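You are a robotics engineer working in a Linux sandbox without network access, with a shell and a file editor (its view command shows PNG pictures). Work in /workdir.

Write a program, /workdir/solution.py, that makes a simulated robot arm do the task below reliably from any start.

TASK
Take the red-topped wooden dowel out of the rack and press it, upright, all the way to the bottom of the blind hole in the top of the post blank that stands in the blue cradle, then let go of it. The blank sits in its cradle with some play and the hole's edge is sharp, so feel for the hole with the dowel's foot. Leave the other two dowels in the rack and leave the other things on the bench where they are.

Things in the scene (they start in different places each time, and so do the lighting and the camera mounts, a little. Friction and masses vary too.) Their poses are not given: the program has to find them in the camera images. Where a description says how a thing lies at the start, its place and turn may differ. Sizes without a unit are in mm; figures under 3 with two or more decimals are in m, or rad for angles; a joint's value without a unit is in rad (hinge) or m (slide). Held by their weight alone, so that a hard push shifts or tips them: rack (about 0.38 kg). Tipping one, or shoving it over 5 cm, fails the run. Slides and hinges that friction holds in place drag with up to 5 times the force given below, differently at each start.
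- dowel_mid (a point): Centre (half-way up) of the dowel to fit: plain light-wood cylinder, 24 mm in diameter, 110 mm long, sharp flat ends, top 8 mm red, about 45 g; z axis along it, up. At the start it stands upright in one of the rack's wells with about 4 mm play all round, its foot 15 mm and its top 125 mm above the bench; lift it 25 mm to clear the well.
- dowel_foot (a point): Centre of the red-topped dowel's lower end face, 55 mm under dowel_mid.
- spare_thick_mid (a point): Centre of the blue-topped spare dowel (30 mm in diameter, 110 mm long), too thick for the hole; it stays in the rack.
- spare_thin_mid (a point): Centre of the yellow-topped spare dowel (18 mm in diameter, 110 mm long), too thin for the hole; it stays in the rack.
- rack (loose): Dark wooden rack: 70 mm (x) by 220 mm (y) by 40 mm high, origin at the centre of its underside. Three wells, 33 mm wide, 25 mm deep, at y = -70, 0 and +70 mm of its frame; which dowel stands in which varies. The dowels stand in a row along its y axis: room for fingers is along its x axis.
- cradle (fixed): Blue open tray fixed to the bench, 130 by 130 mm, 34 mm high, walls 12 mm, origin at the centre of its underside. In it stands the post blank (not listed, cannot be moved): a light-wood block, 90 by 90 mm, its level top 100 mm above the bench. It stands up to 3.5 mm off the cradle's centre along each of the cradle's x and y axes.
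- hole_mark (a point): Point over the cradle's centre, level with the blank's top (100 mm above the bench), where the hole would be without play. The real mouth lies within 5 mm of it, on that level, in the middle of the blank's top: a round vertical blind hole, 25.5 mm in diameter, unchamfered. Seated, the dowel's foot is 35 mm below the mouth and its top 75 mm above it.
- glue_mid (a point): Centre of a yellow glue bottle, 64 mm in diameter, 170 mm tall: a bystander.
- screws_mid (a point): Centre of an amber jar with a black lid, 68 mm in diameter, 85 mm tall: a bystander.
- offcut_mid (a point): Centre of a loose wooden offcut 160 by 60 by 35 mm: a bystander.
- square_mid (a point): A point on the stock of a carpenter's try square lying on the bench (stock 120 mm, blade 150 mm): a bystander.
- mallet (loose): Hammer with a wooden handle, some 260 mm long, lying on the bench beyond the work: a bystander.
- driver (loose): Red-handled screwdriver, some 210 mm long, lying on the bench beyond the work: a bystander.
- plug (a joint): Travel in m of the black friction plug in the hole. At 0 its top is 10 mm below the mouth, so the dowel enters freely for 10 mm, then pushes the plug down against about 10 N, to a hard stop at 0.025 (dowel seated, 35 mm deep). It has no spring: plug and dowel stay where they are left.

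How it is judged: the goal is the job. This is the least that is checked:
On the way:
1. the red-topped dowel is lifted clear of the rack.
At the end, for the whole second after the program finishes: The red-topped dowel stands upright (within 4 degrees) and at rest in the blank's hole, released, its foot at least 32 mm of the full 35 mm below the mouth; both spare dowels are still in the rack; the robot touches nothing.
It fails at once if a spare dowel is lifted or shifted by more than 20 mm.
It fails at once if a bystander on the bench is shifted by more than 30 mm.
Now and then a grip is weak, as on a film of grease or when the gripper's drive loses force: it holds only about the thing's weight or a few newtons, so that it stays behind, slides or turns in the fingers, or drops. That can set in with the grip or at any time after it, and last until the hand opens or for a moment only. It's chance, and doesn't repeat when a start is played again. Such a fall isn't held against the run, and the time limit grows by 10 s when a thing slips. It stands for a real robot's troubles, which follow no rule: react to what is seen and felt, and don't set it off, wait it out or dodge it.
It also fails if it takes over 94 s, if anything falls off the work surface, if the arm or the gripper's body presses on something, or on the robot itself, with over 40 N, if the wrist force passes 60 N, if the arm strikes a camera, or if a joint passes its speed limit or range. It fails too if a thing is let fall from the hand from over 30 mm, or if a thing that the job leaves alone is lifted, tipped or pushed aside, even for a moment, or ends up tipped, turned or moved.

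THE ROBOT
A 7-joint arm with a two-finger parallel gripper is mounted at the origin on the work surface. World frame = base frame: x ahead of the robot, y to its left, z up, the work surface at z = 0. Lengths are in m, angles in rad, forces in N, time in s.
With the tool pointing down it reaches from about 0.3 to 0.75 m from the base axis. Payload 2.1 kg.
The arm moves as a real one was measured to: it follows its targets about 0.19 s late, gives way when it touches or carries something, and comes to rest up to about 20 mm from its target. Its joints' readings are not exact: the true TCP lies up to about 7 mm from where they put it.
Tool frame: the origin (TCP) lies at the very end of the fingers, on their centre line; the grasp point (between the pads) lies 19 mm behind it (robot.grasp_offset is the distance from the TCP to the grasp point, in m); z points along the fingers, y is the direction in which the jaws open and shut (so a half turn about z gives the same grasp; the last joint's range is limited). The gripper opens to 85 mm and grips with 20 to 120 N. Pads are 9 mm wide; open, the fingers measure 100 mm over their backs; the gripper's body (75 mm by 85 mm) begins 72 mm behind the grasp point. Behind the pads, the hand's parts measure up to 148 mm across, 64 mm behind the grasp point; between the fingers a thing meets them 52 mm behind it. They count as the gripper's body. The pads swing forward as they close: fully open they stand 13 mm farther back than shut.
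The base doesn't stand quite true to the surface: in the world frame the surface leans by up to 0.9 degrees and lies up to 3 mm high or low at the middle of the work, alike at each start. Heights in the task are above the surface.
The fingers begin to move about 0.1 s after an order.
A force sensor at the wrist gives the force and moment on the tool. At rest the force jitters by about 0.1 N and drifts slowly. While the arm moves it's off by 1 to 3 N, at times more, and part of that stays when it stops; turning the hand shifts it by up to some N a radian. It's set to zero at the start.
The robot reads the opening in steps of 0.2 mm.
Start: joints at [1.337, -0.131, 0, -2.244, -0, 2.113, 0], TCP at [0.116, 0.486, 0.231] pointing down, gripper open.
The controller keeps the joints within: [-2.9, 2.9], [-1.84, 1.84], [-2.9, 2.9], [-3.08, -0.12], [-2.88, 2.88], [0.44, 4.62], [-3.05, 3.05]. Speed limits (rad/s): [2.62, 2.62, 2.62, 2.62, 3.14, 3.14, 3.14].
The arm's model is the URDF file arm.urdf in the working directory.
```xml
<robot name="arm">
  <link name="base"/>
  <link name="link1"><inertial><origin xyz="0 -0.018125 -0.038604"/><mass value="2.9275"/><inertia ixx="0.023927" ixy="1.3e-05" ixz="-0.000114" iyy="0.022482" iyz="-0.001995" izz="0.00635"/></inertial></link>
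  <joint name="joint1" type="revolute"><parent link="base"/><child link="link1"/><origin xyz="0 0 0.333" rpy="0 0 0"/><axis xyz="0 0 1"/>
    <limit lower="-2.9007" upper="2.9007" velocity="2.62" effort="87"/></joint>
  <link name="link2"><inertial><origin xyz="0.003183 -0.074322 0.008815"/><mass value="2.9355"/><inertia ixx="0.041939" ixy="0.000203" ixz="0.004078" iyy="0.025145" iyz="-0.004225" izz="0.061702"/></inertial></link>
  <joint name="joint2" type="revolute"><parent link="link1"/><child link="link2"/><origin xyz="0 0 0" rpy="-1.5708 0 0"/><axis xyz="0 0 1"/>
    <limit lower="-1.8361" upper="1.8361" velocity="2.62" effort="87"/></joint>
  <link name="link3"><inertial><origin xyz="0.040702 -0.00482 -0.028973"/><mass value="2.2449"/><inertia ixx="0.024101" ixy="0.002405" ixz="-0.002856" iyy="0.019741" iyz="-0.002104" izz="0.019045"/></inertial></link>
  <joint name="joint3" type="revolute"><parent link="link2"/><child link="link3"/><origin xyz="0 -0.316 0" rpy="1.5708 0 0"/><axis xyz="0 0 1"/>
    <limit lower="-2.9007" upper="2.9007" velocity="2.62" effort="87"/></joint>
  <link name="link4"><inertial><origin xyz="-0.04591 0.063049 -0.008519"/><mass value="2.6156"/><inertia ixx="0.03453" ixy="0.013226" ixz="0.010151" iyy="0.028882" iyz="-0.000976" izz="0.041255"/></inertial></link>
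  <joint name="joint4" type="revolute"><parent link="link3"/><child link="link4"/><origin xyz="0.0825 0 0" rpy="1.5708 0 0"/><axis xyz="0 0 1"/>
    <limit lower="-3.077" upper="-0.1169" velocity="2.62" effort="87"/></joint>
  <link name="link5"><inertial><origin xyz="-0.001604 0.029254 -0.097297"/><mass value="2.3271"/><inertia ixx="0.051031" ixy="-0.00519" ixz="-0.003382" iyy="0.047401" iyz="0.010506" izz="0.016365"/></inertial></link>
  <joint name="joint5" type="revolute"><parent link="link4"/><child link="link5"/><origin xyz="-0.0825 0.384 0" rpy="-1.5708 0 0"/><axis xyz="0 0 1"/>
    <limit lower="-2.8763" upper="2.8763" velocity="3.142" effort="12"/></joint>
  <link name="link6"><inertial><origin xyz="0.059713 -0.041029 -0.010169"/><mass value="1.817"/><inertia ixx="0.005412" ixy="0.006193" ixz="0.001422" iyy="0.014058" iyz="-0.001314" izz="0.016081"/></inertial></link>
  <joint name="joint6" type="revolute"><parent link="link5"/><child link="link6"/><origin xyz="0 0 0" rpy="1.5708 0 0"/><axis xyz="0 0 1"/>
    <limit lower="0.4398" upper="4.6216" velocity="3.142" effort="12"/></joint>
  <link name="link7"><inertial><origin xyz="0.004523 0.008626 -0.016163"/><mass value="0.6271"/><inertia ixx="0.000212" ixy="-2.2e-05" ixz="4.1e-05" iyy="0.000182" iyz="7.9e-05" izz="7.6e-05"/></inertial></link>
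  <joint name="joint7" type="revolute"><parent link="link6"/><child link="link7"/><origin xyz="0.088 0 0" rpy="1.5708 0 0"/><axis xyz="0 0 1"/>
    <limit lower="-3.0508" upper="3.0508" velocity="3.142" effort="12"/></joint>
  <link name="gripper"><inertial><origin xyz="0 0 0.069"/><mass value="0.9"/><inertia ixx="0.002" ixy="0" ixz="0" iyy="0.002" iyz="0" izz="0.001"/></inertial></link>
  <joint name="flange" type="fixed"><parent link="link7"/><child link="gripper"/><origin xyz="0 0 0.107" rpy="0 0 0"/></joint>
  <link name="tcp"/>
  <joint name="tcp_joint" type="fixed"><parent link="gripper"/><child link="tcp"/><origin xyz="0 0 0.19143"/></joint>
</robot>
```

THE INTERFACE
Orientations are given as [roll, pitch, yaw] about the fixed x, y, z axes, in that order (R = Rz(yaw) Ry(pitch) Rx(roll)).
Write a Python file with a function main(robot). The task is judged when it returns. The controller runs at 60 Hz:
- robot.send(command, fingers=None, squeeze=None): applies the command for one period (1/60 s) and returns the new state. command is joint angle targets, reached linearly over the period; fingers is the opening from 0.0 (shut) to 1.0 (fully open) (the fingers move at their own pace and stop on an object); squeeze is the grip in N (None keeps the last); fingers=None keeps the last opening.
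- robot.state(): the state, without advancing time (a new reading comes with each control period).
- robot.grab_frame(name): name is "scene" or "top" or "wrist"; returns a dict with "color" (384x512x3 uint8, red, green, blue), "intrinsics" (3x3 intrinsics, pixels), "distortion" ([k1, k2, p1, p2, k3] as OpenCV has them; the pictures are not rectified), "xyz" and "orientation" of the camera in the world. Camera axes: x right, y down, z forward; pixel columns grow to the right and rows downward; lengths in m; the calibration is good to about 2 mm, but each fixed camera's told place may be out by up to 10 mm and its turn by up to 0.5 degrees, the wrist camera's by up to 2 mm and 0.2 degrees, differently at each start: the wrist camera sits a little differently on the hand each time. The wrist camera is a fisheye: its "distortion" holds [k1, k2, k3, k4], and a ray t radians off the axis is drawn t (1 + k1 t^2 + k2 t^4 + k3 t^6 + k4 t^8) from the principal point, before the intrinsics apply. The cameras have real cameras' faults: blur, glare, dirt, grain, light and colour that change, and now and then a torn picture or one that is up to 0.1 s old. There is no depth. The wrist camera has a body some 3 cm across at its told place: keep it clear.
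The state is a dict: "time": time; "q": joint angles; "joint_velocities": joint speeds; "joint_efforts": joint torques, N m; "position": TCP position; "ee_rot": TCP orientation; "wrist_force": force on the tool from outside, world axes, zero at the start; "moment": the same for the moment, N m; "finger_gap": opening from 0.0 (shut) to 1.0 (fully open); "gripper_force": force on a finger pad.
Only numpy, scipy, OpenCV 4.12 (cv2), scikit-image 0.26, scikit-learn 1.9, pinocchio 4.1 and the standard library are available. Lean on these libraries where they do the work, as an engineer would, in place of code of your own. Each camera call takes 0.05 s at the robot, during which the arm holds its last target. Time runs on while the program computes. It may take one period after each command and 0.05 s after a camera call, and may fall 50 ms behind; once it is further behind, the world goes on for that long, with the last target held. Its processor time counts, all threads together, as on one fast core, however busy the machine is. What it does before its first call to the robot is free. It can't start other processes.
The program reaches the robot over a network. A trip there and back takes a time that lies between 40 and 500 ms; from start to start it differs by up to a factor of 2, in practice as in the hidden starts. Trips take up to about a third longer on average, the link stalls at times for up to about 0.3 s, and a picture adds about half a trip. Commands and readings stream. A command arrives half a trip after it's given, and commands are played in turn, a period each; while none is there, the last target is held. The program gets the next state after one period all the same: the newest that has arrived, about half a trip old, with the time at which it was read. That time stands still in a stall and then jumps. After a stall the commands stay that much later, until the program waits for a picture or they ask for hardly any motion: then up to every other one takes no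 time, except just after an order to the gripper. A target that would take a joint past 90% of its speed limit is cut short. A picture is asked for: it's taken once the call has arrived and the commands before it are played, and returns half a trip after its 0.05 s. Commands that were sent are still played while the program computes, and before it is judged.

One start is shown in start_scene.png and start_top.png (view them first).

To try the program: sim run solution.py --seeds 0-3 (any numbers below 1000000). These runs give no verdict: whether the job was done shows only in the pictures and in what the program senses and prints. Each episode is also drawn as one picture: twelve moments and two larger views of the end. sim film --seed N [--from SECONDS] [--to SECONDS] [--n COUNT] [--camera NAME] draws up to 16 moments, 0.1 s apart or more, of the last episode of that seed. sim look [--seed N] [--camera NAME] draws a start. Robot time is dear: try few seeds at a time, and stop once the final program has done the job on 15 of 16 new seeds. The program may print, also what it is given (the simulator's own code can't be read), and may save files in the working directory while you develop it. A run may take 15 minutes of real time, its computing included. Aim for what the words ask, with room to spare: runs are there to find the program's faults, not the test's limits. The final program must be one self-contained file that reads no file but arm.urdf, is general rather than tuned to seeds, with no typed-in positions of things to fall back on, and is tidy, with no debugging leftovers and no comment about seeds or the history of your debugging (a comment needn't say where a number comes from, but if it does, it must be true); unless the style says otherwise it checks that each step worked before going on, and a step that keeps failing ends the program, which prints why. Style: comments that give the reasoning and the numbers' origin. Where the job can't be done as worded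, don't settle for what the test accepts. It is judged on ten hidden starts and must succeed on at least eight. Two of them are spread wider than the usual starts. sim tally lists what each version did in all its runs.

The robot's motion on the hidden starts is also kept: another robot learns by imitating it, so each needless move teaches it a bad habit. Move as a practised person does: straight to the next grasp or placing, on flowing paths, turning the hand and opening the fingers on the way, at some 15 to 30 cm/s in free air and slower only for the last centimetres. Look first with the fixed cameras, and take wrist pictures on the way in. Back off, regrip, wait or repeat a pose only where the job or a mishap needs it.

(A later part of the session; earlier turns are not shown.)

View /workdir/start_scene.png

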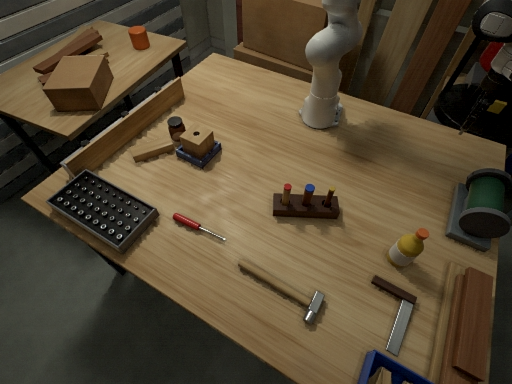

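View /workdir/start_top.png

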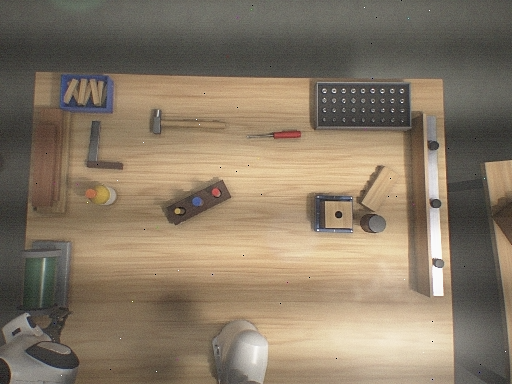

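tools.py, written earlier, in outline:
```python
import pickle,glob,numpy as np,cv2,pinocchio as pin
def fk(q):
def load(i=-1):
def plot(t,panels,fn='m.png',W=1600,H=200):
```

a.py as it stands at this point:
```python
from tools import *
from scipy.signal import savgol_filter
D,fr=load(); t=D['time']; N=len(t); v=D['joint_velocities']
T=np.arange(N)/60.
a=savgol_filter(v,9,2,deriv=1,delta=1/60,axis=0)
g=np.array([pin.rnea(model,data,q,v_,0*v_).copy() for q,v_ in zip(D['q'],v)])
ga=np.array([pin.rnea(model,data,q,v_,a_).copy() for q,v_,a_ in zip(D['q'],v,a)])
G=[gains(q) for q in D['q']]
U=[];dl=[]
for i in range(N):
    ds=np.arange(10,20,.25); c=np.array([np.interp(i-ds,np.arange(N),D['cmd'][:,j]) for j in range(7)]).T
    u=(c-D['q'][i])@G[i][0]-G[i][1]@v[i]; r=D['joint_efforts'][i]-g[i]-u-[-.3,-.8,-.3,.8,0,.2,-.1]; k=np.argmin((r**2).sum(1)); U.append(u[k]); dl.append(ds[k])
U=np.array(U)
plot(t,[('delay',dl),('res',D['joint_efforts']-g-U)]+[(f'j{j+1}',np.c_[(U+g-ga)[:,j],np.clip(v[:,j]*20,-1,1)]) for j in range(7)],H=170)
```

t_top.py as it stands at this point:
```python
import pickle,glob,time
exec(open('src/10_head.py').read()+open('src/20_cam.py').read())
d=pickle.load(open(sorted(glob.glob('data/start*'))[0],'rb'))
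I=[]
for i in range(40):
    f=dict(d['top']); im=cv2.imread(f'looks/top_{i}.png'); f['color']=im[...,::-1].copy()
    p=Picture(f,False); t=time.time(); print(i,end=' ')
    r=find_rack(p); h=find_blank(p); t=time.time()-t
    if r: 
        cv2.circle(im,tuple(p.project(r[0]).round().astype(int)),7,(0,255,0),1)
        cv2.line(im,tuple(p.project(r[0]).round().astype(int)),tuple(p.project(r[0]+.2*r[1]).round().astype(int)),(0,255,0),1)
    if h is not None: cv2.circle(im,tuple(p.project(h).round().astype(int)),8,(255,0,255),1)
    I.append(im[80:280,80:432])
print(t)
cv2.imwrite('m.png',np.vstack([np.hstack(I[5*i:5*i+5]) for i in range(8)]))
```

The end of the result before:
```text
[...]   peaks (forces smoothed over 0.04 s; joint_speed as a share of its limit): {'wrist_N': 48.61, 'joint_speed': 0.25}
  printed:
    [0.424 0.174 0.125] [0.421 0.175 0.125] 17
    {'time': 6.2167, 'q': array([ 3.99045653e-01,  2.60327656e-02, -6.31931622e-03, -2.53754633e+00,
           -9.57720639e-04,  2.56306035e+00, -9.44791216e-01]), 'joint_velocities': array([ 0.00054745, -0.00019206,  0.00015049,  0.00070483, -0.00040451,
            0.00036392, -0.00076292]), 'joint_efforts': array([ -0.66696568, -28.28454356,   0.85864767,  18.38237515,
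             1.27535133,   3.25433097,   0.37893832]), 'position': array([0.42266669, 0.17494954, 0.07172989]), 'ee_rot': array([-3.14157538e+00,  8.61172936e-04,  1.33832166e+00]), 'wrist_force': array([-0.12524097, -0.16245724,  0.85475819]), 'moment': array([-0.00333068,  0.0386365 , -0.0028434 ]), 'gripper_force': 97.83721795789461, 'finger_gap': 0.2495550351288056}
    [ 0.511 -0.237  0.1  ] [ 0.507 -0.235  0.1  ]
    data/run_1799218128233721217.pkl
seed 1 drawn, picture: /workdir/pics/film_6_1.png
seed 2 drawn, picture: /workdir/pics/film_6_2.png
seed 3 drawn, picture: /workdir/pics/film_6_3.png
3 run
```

```bash
cd /workdir; cat > a.py <<'E'
from tools import *
from scipy.spatial.transform import Rotation as Ro
rows=[];P=[]
for i in (-3,-2,-1):
    D,fr=load(i); W=[f for f in fr if f[0]=='wrist']
    for f in W:
        Rt=Ro.from_euler('xyz',f[3]['ee_rot']).as_matrix(); print(f[3]['time'],f[3]['position'],Rt.T@(f[2]['xyz']-f[3]['position']),Ro.from_matrix(Rt.T@Ro.from_euler('xyz',f[2]['orientation']).as_matrix()).as_euler('xyz'))
    I=[f[2]['color'][40:384,190:390,::-1] for f in W]; I+= [I[0]*0]*(9-len(I)); rows.append(np.hstack(I))
    m=D['time']>D['time'][-1]-9
    plot(D['time'][m],[('z',D['position'][m,2]),('xy',1e3*(D['position'][m,:2]-D['position'][-1,:2]).clip(-.008,.008)),('F',D['wrist_force'][m])],fn='t.png',H=150); P.append(cv2.imread('t.png'))
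cv2.imwrite('w.png',np.vstack(rows)); cv2.imwrite('m.png',np.vstack(P))
E
python3 a.py
```

View /workdir/w.png

View /workdir/m.png

```text
4.1083 [ 0.5165 -0.1323  0.1988] [-0.084   0.0189 -0.1721] [-0.297  -0.0001 -1.5715]
6.2 [ 0.5763 -0.2165  0.073 ] [-0.0843  0.0185 -0.1718] [-0.2974  0.0008 -1.5708]
7.7333 [ 0.5764 -0.2163  0.073 ] [-0.0839  0.019  -0.1717] [-0.2976  0.0004 -1.5718]
9.2 [ 0.5763 -0.216   0.2092] [-0.084   0.0191 -0.1716] [-0.2976  0.0005 -1.5718]
11.55 [0.6307 0.2173 0.2086] [-0.0839  0.019  -0.1719] [-0.2975  0.0001 -1.5718]
13.3667 [0.6499 0.1749 0.1839] [-0.0839  0.019  -0.1718] [-0.2976  0.0005 -1.5718]
14.5 [0.6486 0.1751 0.1666] [-0.0847  0.0188 -0.1717] [-0.2982  0.0004 -1.5713]
16.8667 [0.6497 0.1749 0.161 ] [-0.0839  0.019  -0.1718] [-0.2975  0.0004 -1.5718]
4.6167 [ 0.6155 -0.1811  0.199 ] [-0.0843  0.0187 -0.1723] [-0.297  -0.0003 -1.5711]
6.6 [ 0.6184 -0.2691  0.0742] [-0.085   0.0184 -0.1719] [-0.2967  0.0008 -1.5703]
8.1667 [ 0.6187 -0.2688  0.0742] [-0.0839  0.019  -0.1717] [-0.2976  0.0004 -1.5718]
9.6833 [ 0.6186 -0.27    0.2095] [-0.0841  0.0191 -0.171 ] [-0.2978  0.0006 -1.572 ]
12.4167 [0.5441 0.2568 0.2078] [-0.0838  0.019  -0.1717] [-0.2977  0.0002 -1.5721]
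14.0083 [0.5321 0.2265 0.1836] [-0.084   0.0191 -0.1718] [-0.2976  0.0003 -1.5716]
15.1833 [0.533 0.228 0.165] [-0.0844  0.0191 -0.1717] [-0.2978  0.0006 -1.5709]
17.5917 [0.5332 0.227  0.1515] [-0.0839  0.019  -0.1717] [-0.2975  0.0004 -1.5718]
21.825 [0.5324 0.2269 0.127 ] [-0.0839  0.019  -0.1718] [-0.2976  0.0004 -1.5718]
3.025 [0.4287 0.2597 0.1992] [-0.0846  0.0194 -0.1718] [-0.2976  0.0005 -1.5702]
5.0167 [0.4224 0.1748 0.0714] [-0.0844  0.0193 -0.1718] [-0.2976  0.0004 -1.5706]
6.625 [0.4227 0.175  0.0717] [-0.0839  0.019  -0.1718] [-0.2976  0.0004 -1.5718]
8.1667 [0.4201 0.1751 0.21  ] [-0.0838  0.0191 -0.1717] [-0.2977  0.0004 -1.5722]
10.4833 [ 0.5165 -0.2175  0.2079] [-0.0836  0.0192 -0.1719] [-0.2975 -0.0001 -1.5724]
11.9833 [ 0.5073 -0.2334  0.1846] [-0.0845  0.0188 -0.1718] [-0.2973  0.0007 -1.5707]
13.2 [ 0.5075 -0.2347  0.1674] [-0.0836  0.0191 -0.1717] [-0.2978  0.0004 -1.5721]
15.6417 [ 0.5073 -0.2346  0.1533] [-0.0839  0.0191 -0.1718] [-0.2976  0.0004 -1.5718]
19.9083 [ 0.5062 -0.2349  0.1513] [-0.0839  0.019  -0.1717] [-0.2976  0.0004 -1.5718]
```

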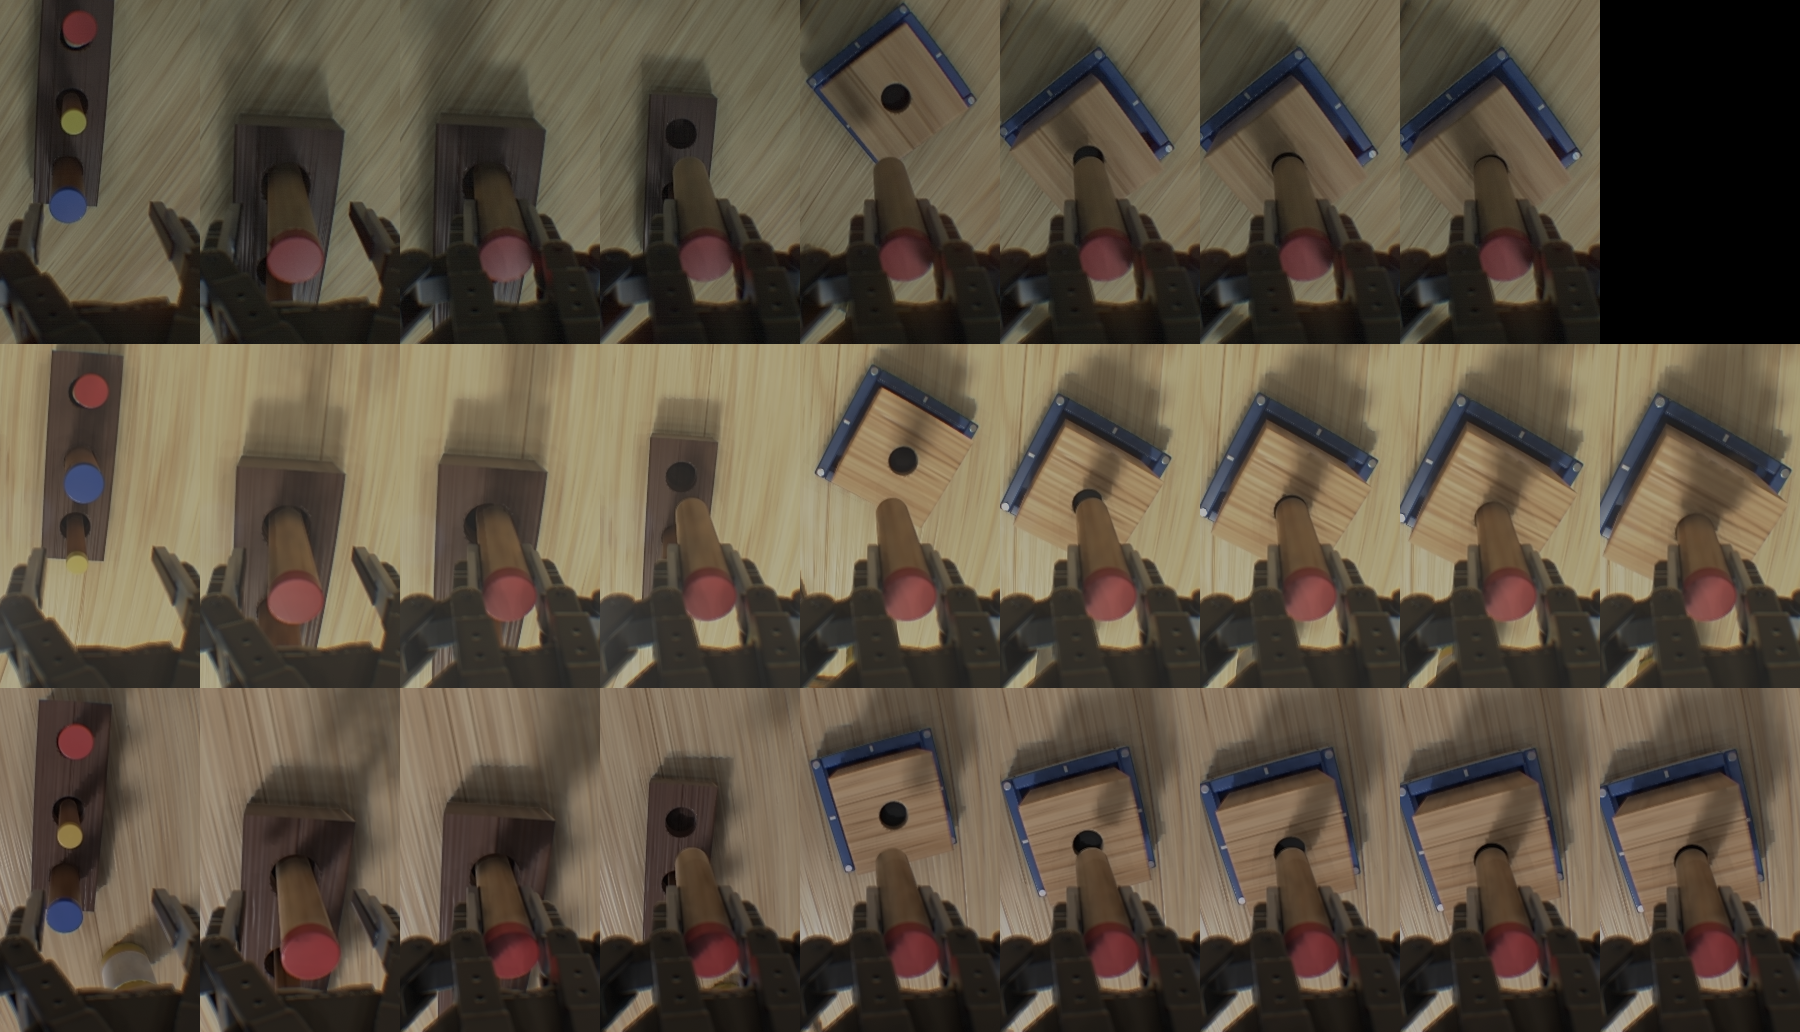

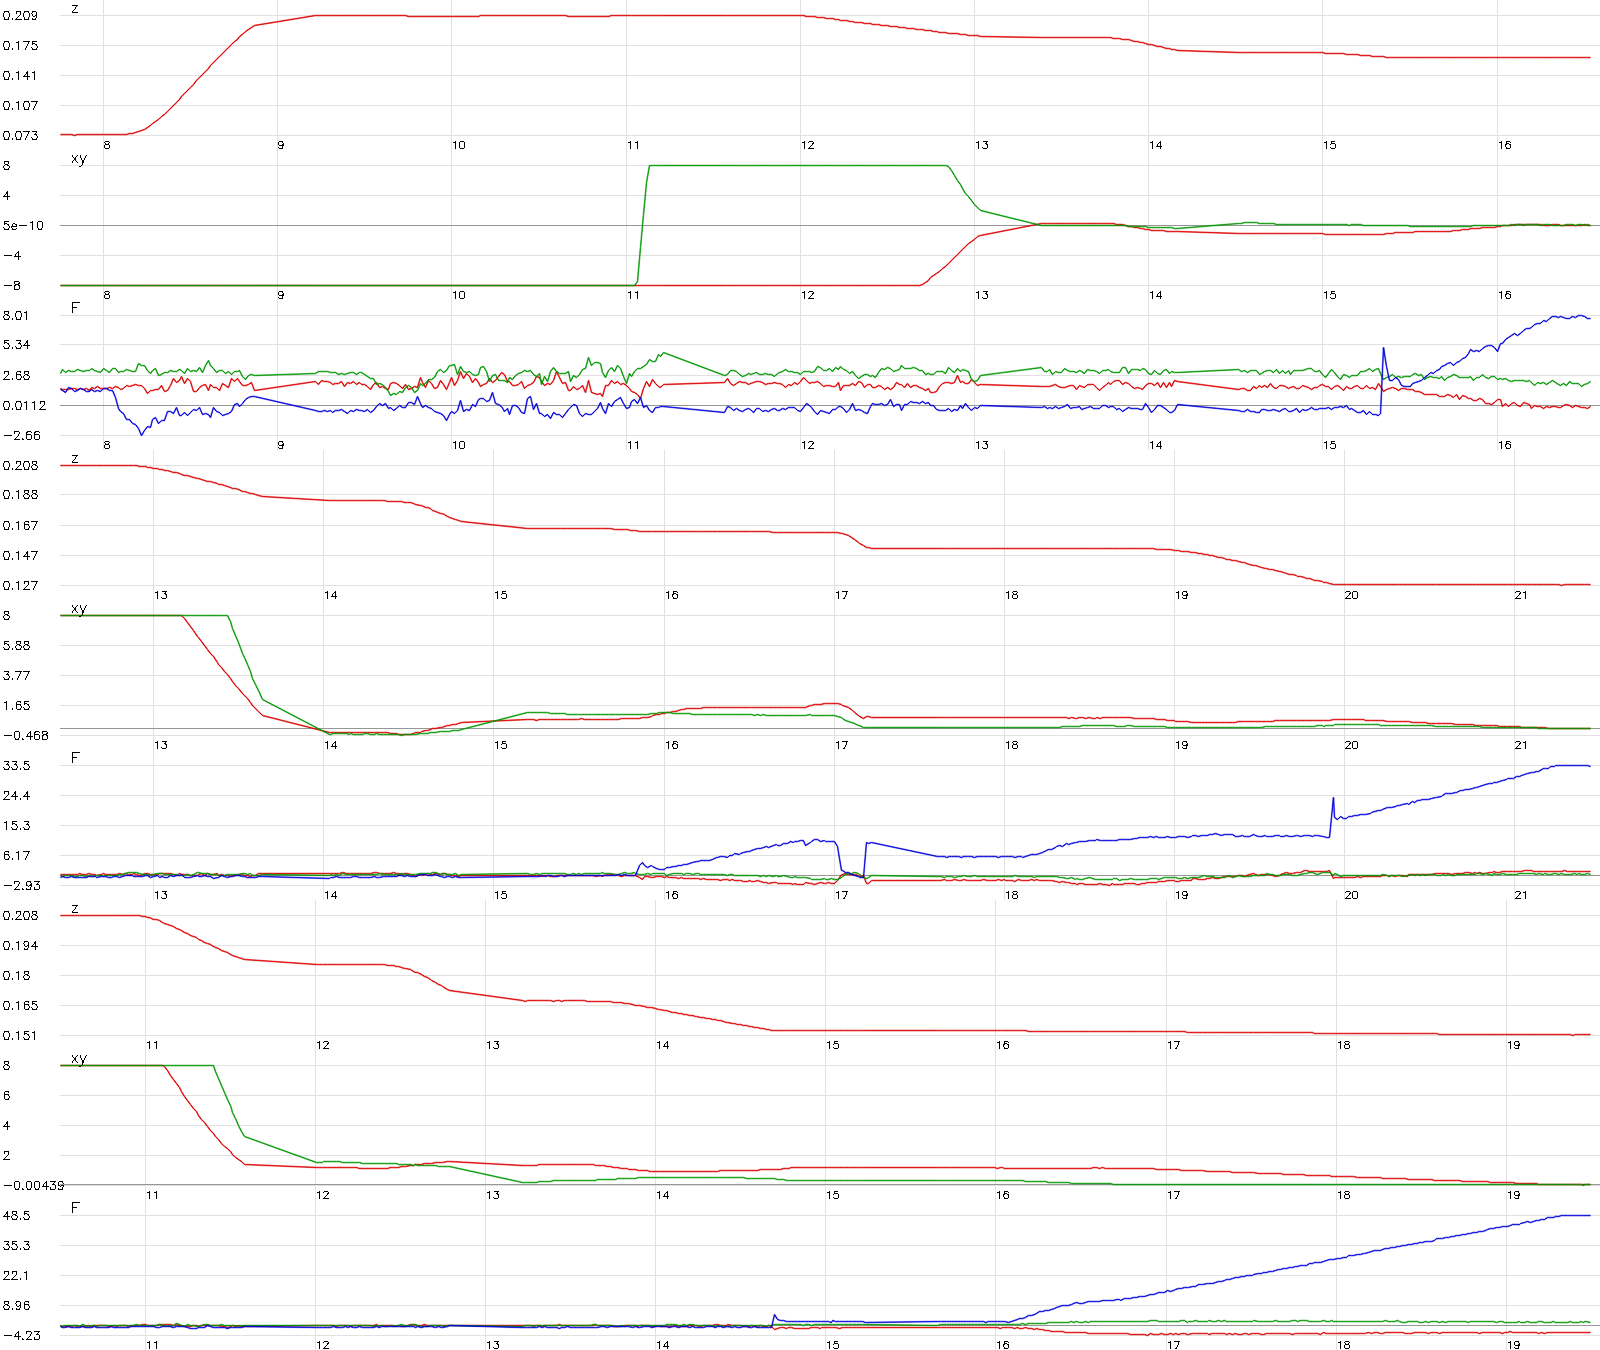

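```bash
cd /workdir; cat > src/30_wrist.py <<'E'
# ---------------------------------------------------------------- close-up measurements

# The wrist camera's nominal mount in the tool frame, as its frames report it. The true mount
# is up to 2 mm off, but that cancels when foot and hole are measured in the same picture.
CAMERA_AT = np.array([-0.0839, 0.0190, -0.1718])
CAMERA_TURN = rpy_matrix([-0.2976, 0.0004, -1.5718])
PAD_Z = -0.019  # the grasp point, behind the TCP


class Held:
    """The dowel in the tool frame. v is x and y where its axis passes the pads, how far its top
    stands behind the grasp point, and its slopes along x and y."""

    def __init__(self, v):
        self.v = np.array(v, float)
        x, y, self.stub, slope_x, slope_y = self.v
        self.axis = unit(np.array([slope_x, slope_y, 1.0]))  # from top to foot
        self.top = np.array([x, y, PAD_Z]) - self.stub * self.axis
        self.foot = self.top + DOWEL_LEN * self.axis


class WristPicture(Picture):
    def __init__(self, frame):
        super().__init__(frame, fisheye=True)
        self.tool_R = self.R @ CAMERA_TURN.T
        self.tool_p = self.origin - self.tool_R @ CAMERA_AT
        smooth = cv2.GaussianBlur(self.rgb.astype(np.float32), (0, 0), 0.7)
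        self.grey = smooth.mean(-1)
        self.red = redness(smooth)

    def world(self, point):
        return self.tool_p + self.tool_R @ point

    def arc(self, centre, axis, radius, from_deg, to_deg):
        """Pixels of part of a circle, and their outward normals. 0 degrees faces the camera."""
        across = unit(np.cross(axis, self.origin - centre + 1e-3 * self.tool_R[:, 0]))
        angles = np.radians(np.arange(from_deg, to_deg + 1, 6.0))[:, None]
        spokes = np.cos(angles) * np.cross(across, axis) + np.sin(angles) * across
        px = self.project(centre + radius * spokes)
        normals = np.gradient(px, axis=0)[:, ::-1] * [1, -1]
        normals *= np.sign(np.sum(normals * (px - self.project(centre)), 1, keepdims=True))
        return px, normals / np.linalg.norm(normals, axis=1, keepdims=True)

    def cap_outline(self, held):
        """The red part's far edge, on the top face, and its near edge, where the wood begins.
        Its flanks are left out because the fingers hide and mirror them."""
        top, axis = self.world(held.top), self.tool_R @ held.axis
        far = self.arc(top, axis, DOWEL_R, 114, 246)
        near = self.arc(top + CAP_LEN * axis, axis, DOWEL_R, -60, 60)
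        return np.vstack([far[0], near[0]]), np.vstack([far[1], near[1]])

    def foot_outline(self, held):
        return self.arc(self.world(held.foot), self.tool_R @ held.axis, DOWEL_R, -78, 78)


def redness(rgb):
    """About zero for wood (red > green > blue in even steps) and for greys, high for the cap."""
    return rgb[..., 0] - 2 * rgb[..., 1] + rgb[..., 2]


def values(channel, px):
    return map_coordinates(channel, [px[..., 1], px[..., 0]], order=1, mode="nearest")


def fall(channel, px, normals):
    """How much a channel falls across an outline, from 1.5 px inside it to 1.5 px outside."""
    return values(channel, px - 1.5 * normals) - values(channel, px + 1.5 * normals)


def edge_points(channel, px, normals, reach):
    """Where the channel falls most steeply along each normal, and by how much per pixel."""
    offsets = np.arange(-reach - 1, reach + 1.01, 0.5)
    profile = values(channel, px[:, None] + offsets[:, None] * normals[:, None])
    slope = profile[:, :-2] - profile[:, 2:]
    k = np.argmax(slope[:, 1:-1], 1) + 1
    a, b, c = (slope[np.arange(len(px)), k + i] for i in (-1, 0, 1))
    shift = np.clip(0.5 * (a - c) / np.minimum(a - 2 * b + c, -1e-9), -1, 1)  # top of a parabola
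    return px + (offsets[k + 1] + 0.5 * shift)[:, None] * normals, b


def fit_outlines(parts, start, prior, sigma):
    """Fit parameters so that outlines lie on edges. Each part is (outline function, channel that
    is higher inside it). Returns the parameters and, per part, how many points lie on an edge."""
    v = np.array(start, float)
    for reach in (4, 2):
        edges = []
        for outline, channel in parts:
            px, normals = outline(v)
            found, strength = edge_points(channel, px, normals, reach)
            # Hidden stretches show only weak edges; below 1.5 levels per pixel it is grain.
            edges.append((found, normals, strength > max(0.45 * np.percentile(strength, 85), 1.5)))

        def misses(v):
            return [np.sum((outline(v)[0] - found) * normals, 1)[good]
                    for (outline, _), (found, normals, good) in zip(parts, edges)]

        def residuals(u):  # misses of much over 0.5 px are outliers and are flattened
            return np.r_[2 * np.arcsinh(np.concatenate(misses(prior + u * sigma)) / 0.5), 2 * u]

        v = prior + sigma * least_squares(residuals, (v - prior) / sigma, method="lm", xtol=1e-3, ftol=1e-3).x
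    return v, [int(np.sum(abs(miss) < 0.8)) for miss in misses(v)]


def find_cap(pic, guess):
    """Centre of the upright dowel's red top face within 45 mm of the guess, or None."""
    step = 0.0015
    view, grid = pic.plan(guess, (0.063, 0.063), guess[2], step)
    radius = np.hypot(*cell_offsets(0.018, step))
    score = contrast(redness(view) / 100, radius < DOWEL_R, (radius > DOWEL_R) & (radius < 0.018))[12:-12, 12:-12]
    start = grid[12:-12, 12:-12][peak(score)]
    cap, (on_edge,) = fit_outlines([(lambda v: pic.arc(v, UP, DOWEL_R, 0, 354), pic.red)],
                                   start, start, np.array([0.005, 0.005, 1e-4]))
    print("   cap", score.max().round(2), on_edge, cap.round(4))  #DBG
    return cap if score.max() > 0.6 and on_edge >= 20 else None


def search(outline, channel, v, shifts):
    """The one of the parameter sets v + shift whose outline lies best on an edge."""
    return max((v + shift for shift in shifts), key=lambda w: np.mean(fall(channel, *outline(w))))


def find_held_cap(pic, expected, sigma):
    """The dowel in the hand, from its cap alone, or None. It may have slid anywhere between
    the fingertips (stub -16 mm) and the palm (52 mm)."""
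    def outline(v):
        return pic.cap_outline(Held(v))
    v = search(outline, pic.red, expected.v, [[0, 0, s - expected.stub, 0, 0] for s in np.arange(-0.016, 0.056, 0.002)])
    v = search(outline, pic.red, v, [[0, y, 0, 0, 0] for y in np.arange(-0.006, 0.0061, 0.001)])
    v, (on_edge,) = fit_outlines([(outline, pic.red)], v, expected.v, sigma)
    print("   heldcap", on_edge, (v * 1e3).round(1))  #DBG
    return Held(v) if on_edge >= 18 else None


def find_mouth(pic, guess):
    """Centre of the hole's mouth, at the guess's height and within 24 mm of it, or None. Only the
    rim nearest the camera is used: the dowel hides the rest, and the far wall may be lit."""
    step = 0.001
    view, grid = pic.plan(guess, (0.04, 0.04), guess[2], step)
    dx, dy = cell_offsets(0.016, step)
    radius, towards = np.hypot(dx, dy), unit((pic.origin - guess)[:2])
    near = dx * towards[0] + dy * towards[1] > 0.25 * radius
    grey = view.mean(-1)
    score = (region_mean(grey, near & (radius > 0.0135) & (radius < 0.016))
             - region_mean(grey, near & (radius > 0.009) & (radius < 0.012)))[16:-16, 16:-16]
    start = grid[16:-16, 16:-16][peak(score)]
    mouth, (on_edge,) = fit_outlines([(lambda v: pic.arc(v, UP, HOLE_R, -90, 90), -pic.grey)],
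                                     start, start, np.array([0.005, 0.005, 1e-5]))
    print("   mouth", score.max().round(1), on_edge, mouth.round(4))  #DBG
    return mouth if score.max() > 10 and on_edge >= 16 else None


def find_held_foot(pic, held, mouth):
    """The dowel in the hand, from its cap and from its foot's edge against the dark hole, or
    None if too little of the foot is in front of the hole. Wood on wood shows too faintly."""
    def foot(v):
        return pic.foot_outline(Held(v))
    # Turn it about the pads by up to 12 degrees, keeping the cap on its line of sight.
    sight = (held.top[2] - CAMERA_AT[2]) / (held.top[0] - CAMERA_AT[0])
    v = search(foot, pic.grey, held.v, [[0, 0, s * held.stub * sight, s, 0] for s in np.arange(-0.21, 0.211, 0.01)])
    v = search(foot, pic.grey, v, [[0, 0, 0, 0, s] for s in np.arange(-0.04, 0.041, 0.01)])
    v, (_, on_edge) = fit_outlines([(lambda v: pic.cap_outline(Held(v)), pic.red), (foot, pic.grey)],
                                   v, held.v, np.array([0.0002, 0.003, 0.03, 0.1, 0.02]))
    # What lies just beyond a true foot edge is as dark as the hole just inside its rim.
    px, normals = pic.arc(mouth, UP, HOLE_R, -40, 40)
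    dark, wood = (np.median(values(pic.grey, px + side * 2.5 * normals)) for side in (-1, 1))
    px, normals = foot(v)
    on_dark = int(np.sum((values(pic.grey, px + 2.5 * normals) < 0.7 * dark + 0.3 * wood)
                         & (fall(pic.grey, px, normals) > 0.08 * (wood - dark))))
    print("   foot", on_edge, on_dark, (v * 1e3).round(1))  #DBG
    return Held(v) if min(on_edge, on_dark) >= 11 else None


E
cat > t_w.py <<'E'
from tools import load
import time
exec(open('src/10_head.py').read()+open('src/20_cam.py').read()+open('src/30_wrist.py').read())
rows=[]
def draw(pic,outs):
    im=cv2.resize(pic.rgb[150:340,235:345,::-1],None,fx=3,fy=3,interpolation=cv2.INTER_CUBIC)
    for px,_ in outs:
        for p in px: cv2.circle(im,tuple(((p-[235,150])*3+1).round().astype(int)),1,(0,255,0),-1)
    return im
for i,(red,h) in zip((1,2,3),(([.574,-.192,.125],[.649,.175]),([.637,-.264,.125],[.533,.227]),([.424,.174,.125],[.507,-.235]))):
    D,fr=load(i); W=[WristPicture(f[2]) for f in fr if f[0]=='wrist']; t=time.time()
    cap=find_cap(W[0],np.array(red)); print(time.time()-t)
    c=W[1].tool_R.T@(cap-W[1].tool_p); a=W[1].tool_R.T@-UP
    H=find_held_cap(W[1],Held([c[0],c[1],PAD_Z-c[2],a[0],a[1]]),np.array([.0005,.005,.005,.002,.002])); top=W[1].world(H.top); print('top',top,time.time()-t)
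    I=[draw(W[1],[W[1].cap_outline(H)])]
    for p in W[4:8]:
        t=time.time()
        G=find_held_cap(p,H,np.array([.0002,.005,.03,.002,.002])); m=find_mouth(p,np.r_[h,top[2]-.025]); F=find_held_foot(p,G,m) if m is not None else None
        if F: print('foot-mouth',(p.tool_R.T@(p.world(F.foot)-m)*1e3).round(1),time.time()-t)
        I.append(draw(p,[p.cap_outline(F or G)]+([p.foot_outline(F)] if F else [])+([p.arc(m,UP,HOLE_R,-90,90)] if m is not None else [])))
    rows.append(np.hstack(I))
    m=(D['time']>5)&(D['time']<8.5); print([(round(a,2),round(b,2),round(c)) for a,b,c in zip(D['time'][m][::4].tolist(),D['finger_gap'][m][::4].tolist(),D['gripper_force'][m][::4].tolist())])
cv2.imwrite('w.png',np.vstack(rows))
E
python3 t_w.py
```

View /workdir/w.png

```text
   cap 0.93 44 [ 0.5769 -0.2156  0.1251]
0.042096853256225586
   heldcap 41 [ 1.   6.2 36.1  1.7 -0.2]
top [ 0.5809 -0.2131  0.1281] 0.0961296558380127
   heldcap 19 [ 1.   1.5 34.4  1.7 -0.2]
   mouth 65.1 31 [0.6486 0.1751 0.1031]
   foot 6 0 [   0.8    0.9   26.2 -222.2   12.5]
   heldcap 23 [ 1.1  1.3 34.3  1.2 -0.2]
   mouth 50.3 29 [0.6499 0.1763 0.1031]
   foot 20 17 [ 1.2  1.3 34.2  4.4  3.7]
foot-mouth [  0.3   0.8 -23.9] 0.1343517303466797
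   heldcap 22 [ 1.1  1.4 34.3  1.1 -0.2]
   mouth 41.6 30 [0.6499 0.1765 0.1031]
   foot 22 14 [ 1.2  1.4 34.2  5.9  3.3]
foot-mouth [ 0.3 -0.4 -6.7] 0.14420843124389648
   heldcap 21 [ 1.   1.5 34.3  1.5 -0.2]
   mouth 29.8 19 [0.6502 0.1764 0.1031]
   foot 20 8 [ 1.2  1.5 34.6 12.8 -0.9]
[(5.02, 0.7, 0), (5.08, 0.7, 0), (5.15, 0.7, 0), (5.22, 0.7, 0), (5.28, 0.7, 0), (5.35, 0.7, 0), (5.42, 0.7, 0), (5.48, 0.7, 0), (5.55, 0.7, 0), (5.62, 0.7, 0), (5.68, 0.7, 0), (5.75, 0.7, 0), (5.82, 0.7, 0), (6.22, 0.7, 0), (6.28, 0.7, 0), (6.35, 0.7, 0), (6.42, 0.7, 0), (6.48, 0.7, 0), (6.55, 0.6, 0), (6.62, 0.48, 0), (6.68, 0.37, 0), (6.75, 0.26, 69), (6.82, 0.25, 98), (6.88, 0.25, 98), (6.95, 0.25, 98), (7.02, 0.25, 98), (7.08, 0.25, 98), (7.15, 0.25, 98), (7.22, 0.25, 98), (7.28, 0.25, 98), (7.35, 0.25, 98), (7.75, 0.25, 98), (7.82, 0.25, 98), (7.88, 0.25, 98), (7.95, 0.25, 98), (8.02, 0.25, 98), (8.08, 0.25, 98), (8.15, 0.25, 98), (8.22, 0.25, 98), (8.28, 0.25, 98), (8.35, 0.25, 98), (8.42, 0.25, 98), (8.48, 0.25, 98)]
   cap 0.94 49 [ 0.6192 -0.27    0.125 ]
0.028723478317260742
   heldcap 36 [ 0.5  6.1 34.4  1.5  0.4]
top [ 0.624  -0.2695  0.1276] 0.08692622184753418
   heldcap 23 [ 0.5 -0.  32.   1.5  0.4]
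   mouth 73.1 31 [0.5325 0.2272 0.1026]
   foot 6 6 [   0.3   -1.    24.2 -207.3   -0.8]
   heldcap 23 [ 0.5 -0.  32.1  1.5  0.4]
   mouth 64.9 18 [0.5335 0.2271 0.1026]
   foot 20 17 [ 0.5 -0.1 31.9 -3.2 -1.3]
foot-mouth [ -0.4  -1.4 -21.8] 0.14383888244628906
   heldcap 22 [ 0.5  0.  32.1  1.5  0.5]
   mouth 49.2 17 [0.5335 0.2274 0.1026]
   foot 26 10 [ 0.5 -0.1 32.  -0.5 -1.8]
   heldcap 23 [ 0.5  0.  32.1  1.5  0.4]
   mouth 36.0 16 [0.5336 0.2275 0.1026]
   foot 22 10 [  0.5   0.   33.9  59.5 -12.7]
[(5.03, 0.7, 0), (5.08, 0.7, 0), (5.15, 0.7, 0), (5.22, 0.7, 0), (5.28, 0.7, 0), (5.35, 0.7, 0), (5.42, 0.7, 0), (5.48, 0.7, 0), (5.55, 0.7, 0), (5.62, 0.7, 0), (5.68, 0.7, 0), (5.76, 0.7, 0), (5.83, 0.7, 0), (5.89, 0.7, 0), (5.95, 0.7, 0), (6.02, 0.7, 0), (6.08, 0.7, 0), (6.15, 0.7, 0), (6.22, 0.7, 0), (6.66, 0.7, 0), (6.72, 0.7, 0), (6.79, 0.7, 0), (6.86, 0.7, 0), (6.92, 0.69, 0), (6.99, 0.59, 0), (7.06, 0.47, 0), (7.12, 0.35, 0), (7.19, 0.25, 99), (7.27, 0.25, 98), (7.33, 0.25, 98), (7.39, 0.25, 98), (7.46, 0.25, 98), (7.53, 0.25, 98), (7.6, 0.25, 98), (7.66, 0.25, 98), (7.72, 0.25, 98), (7.79, 0.25, 98), (8.23, 0.25, 98), (8.3, 0.25, 98), (8.37, 0.25, 98), (8.43, 0.25, 98)]
   cap 0.91 19 [0.4205 0.1757 0.125 ]
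0.03151845932006836
Traceback (most recent call last):
  File "/workdir/t_w.py", line 13, in <module>
    c=W[1].tool_R.T@(cap-W[1].tool_p); a=W[1].tool_R.T@-UP
                     ~~~^~~~~~~~~~~~
TypeError: unsupported operand type(s) for -: 'NoneType' and 'float'
```

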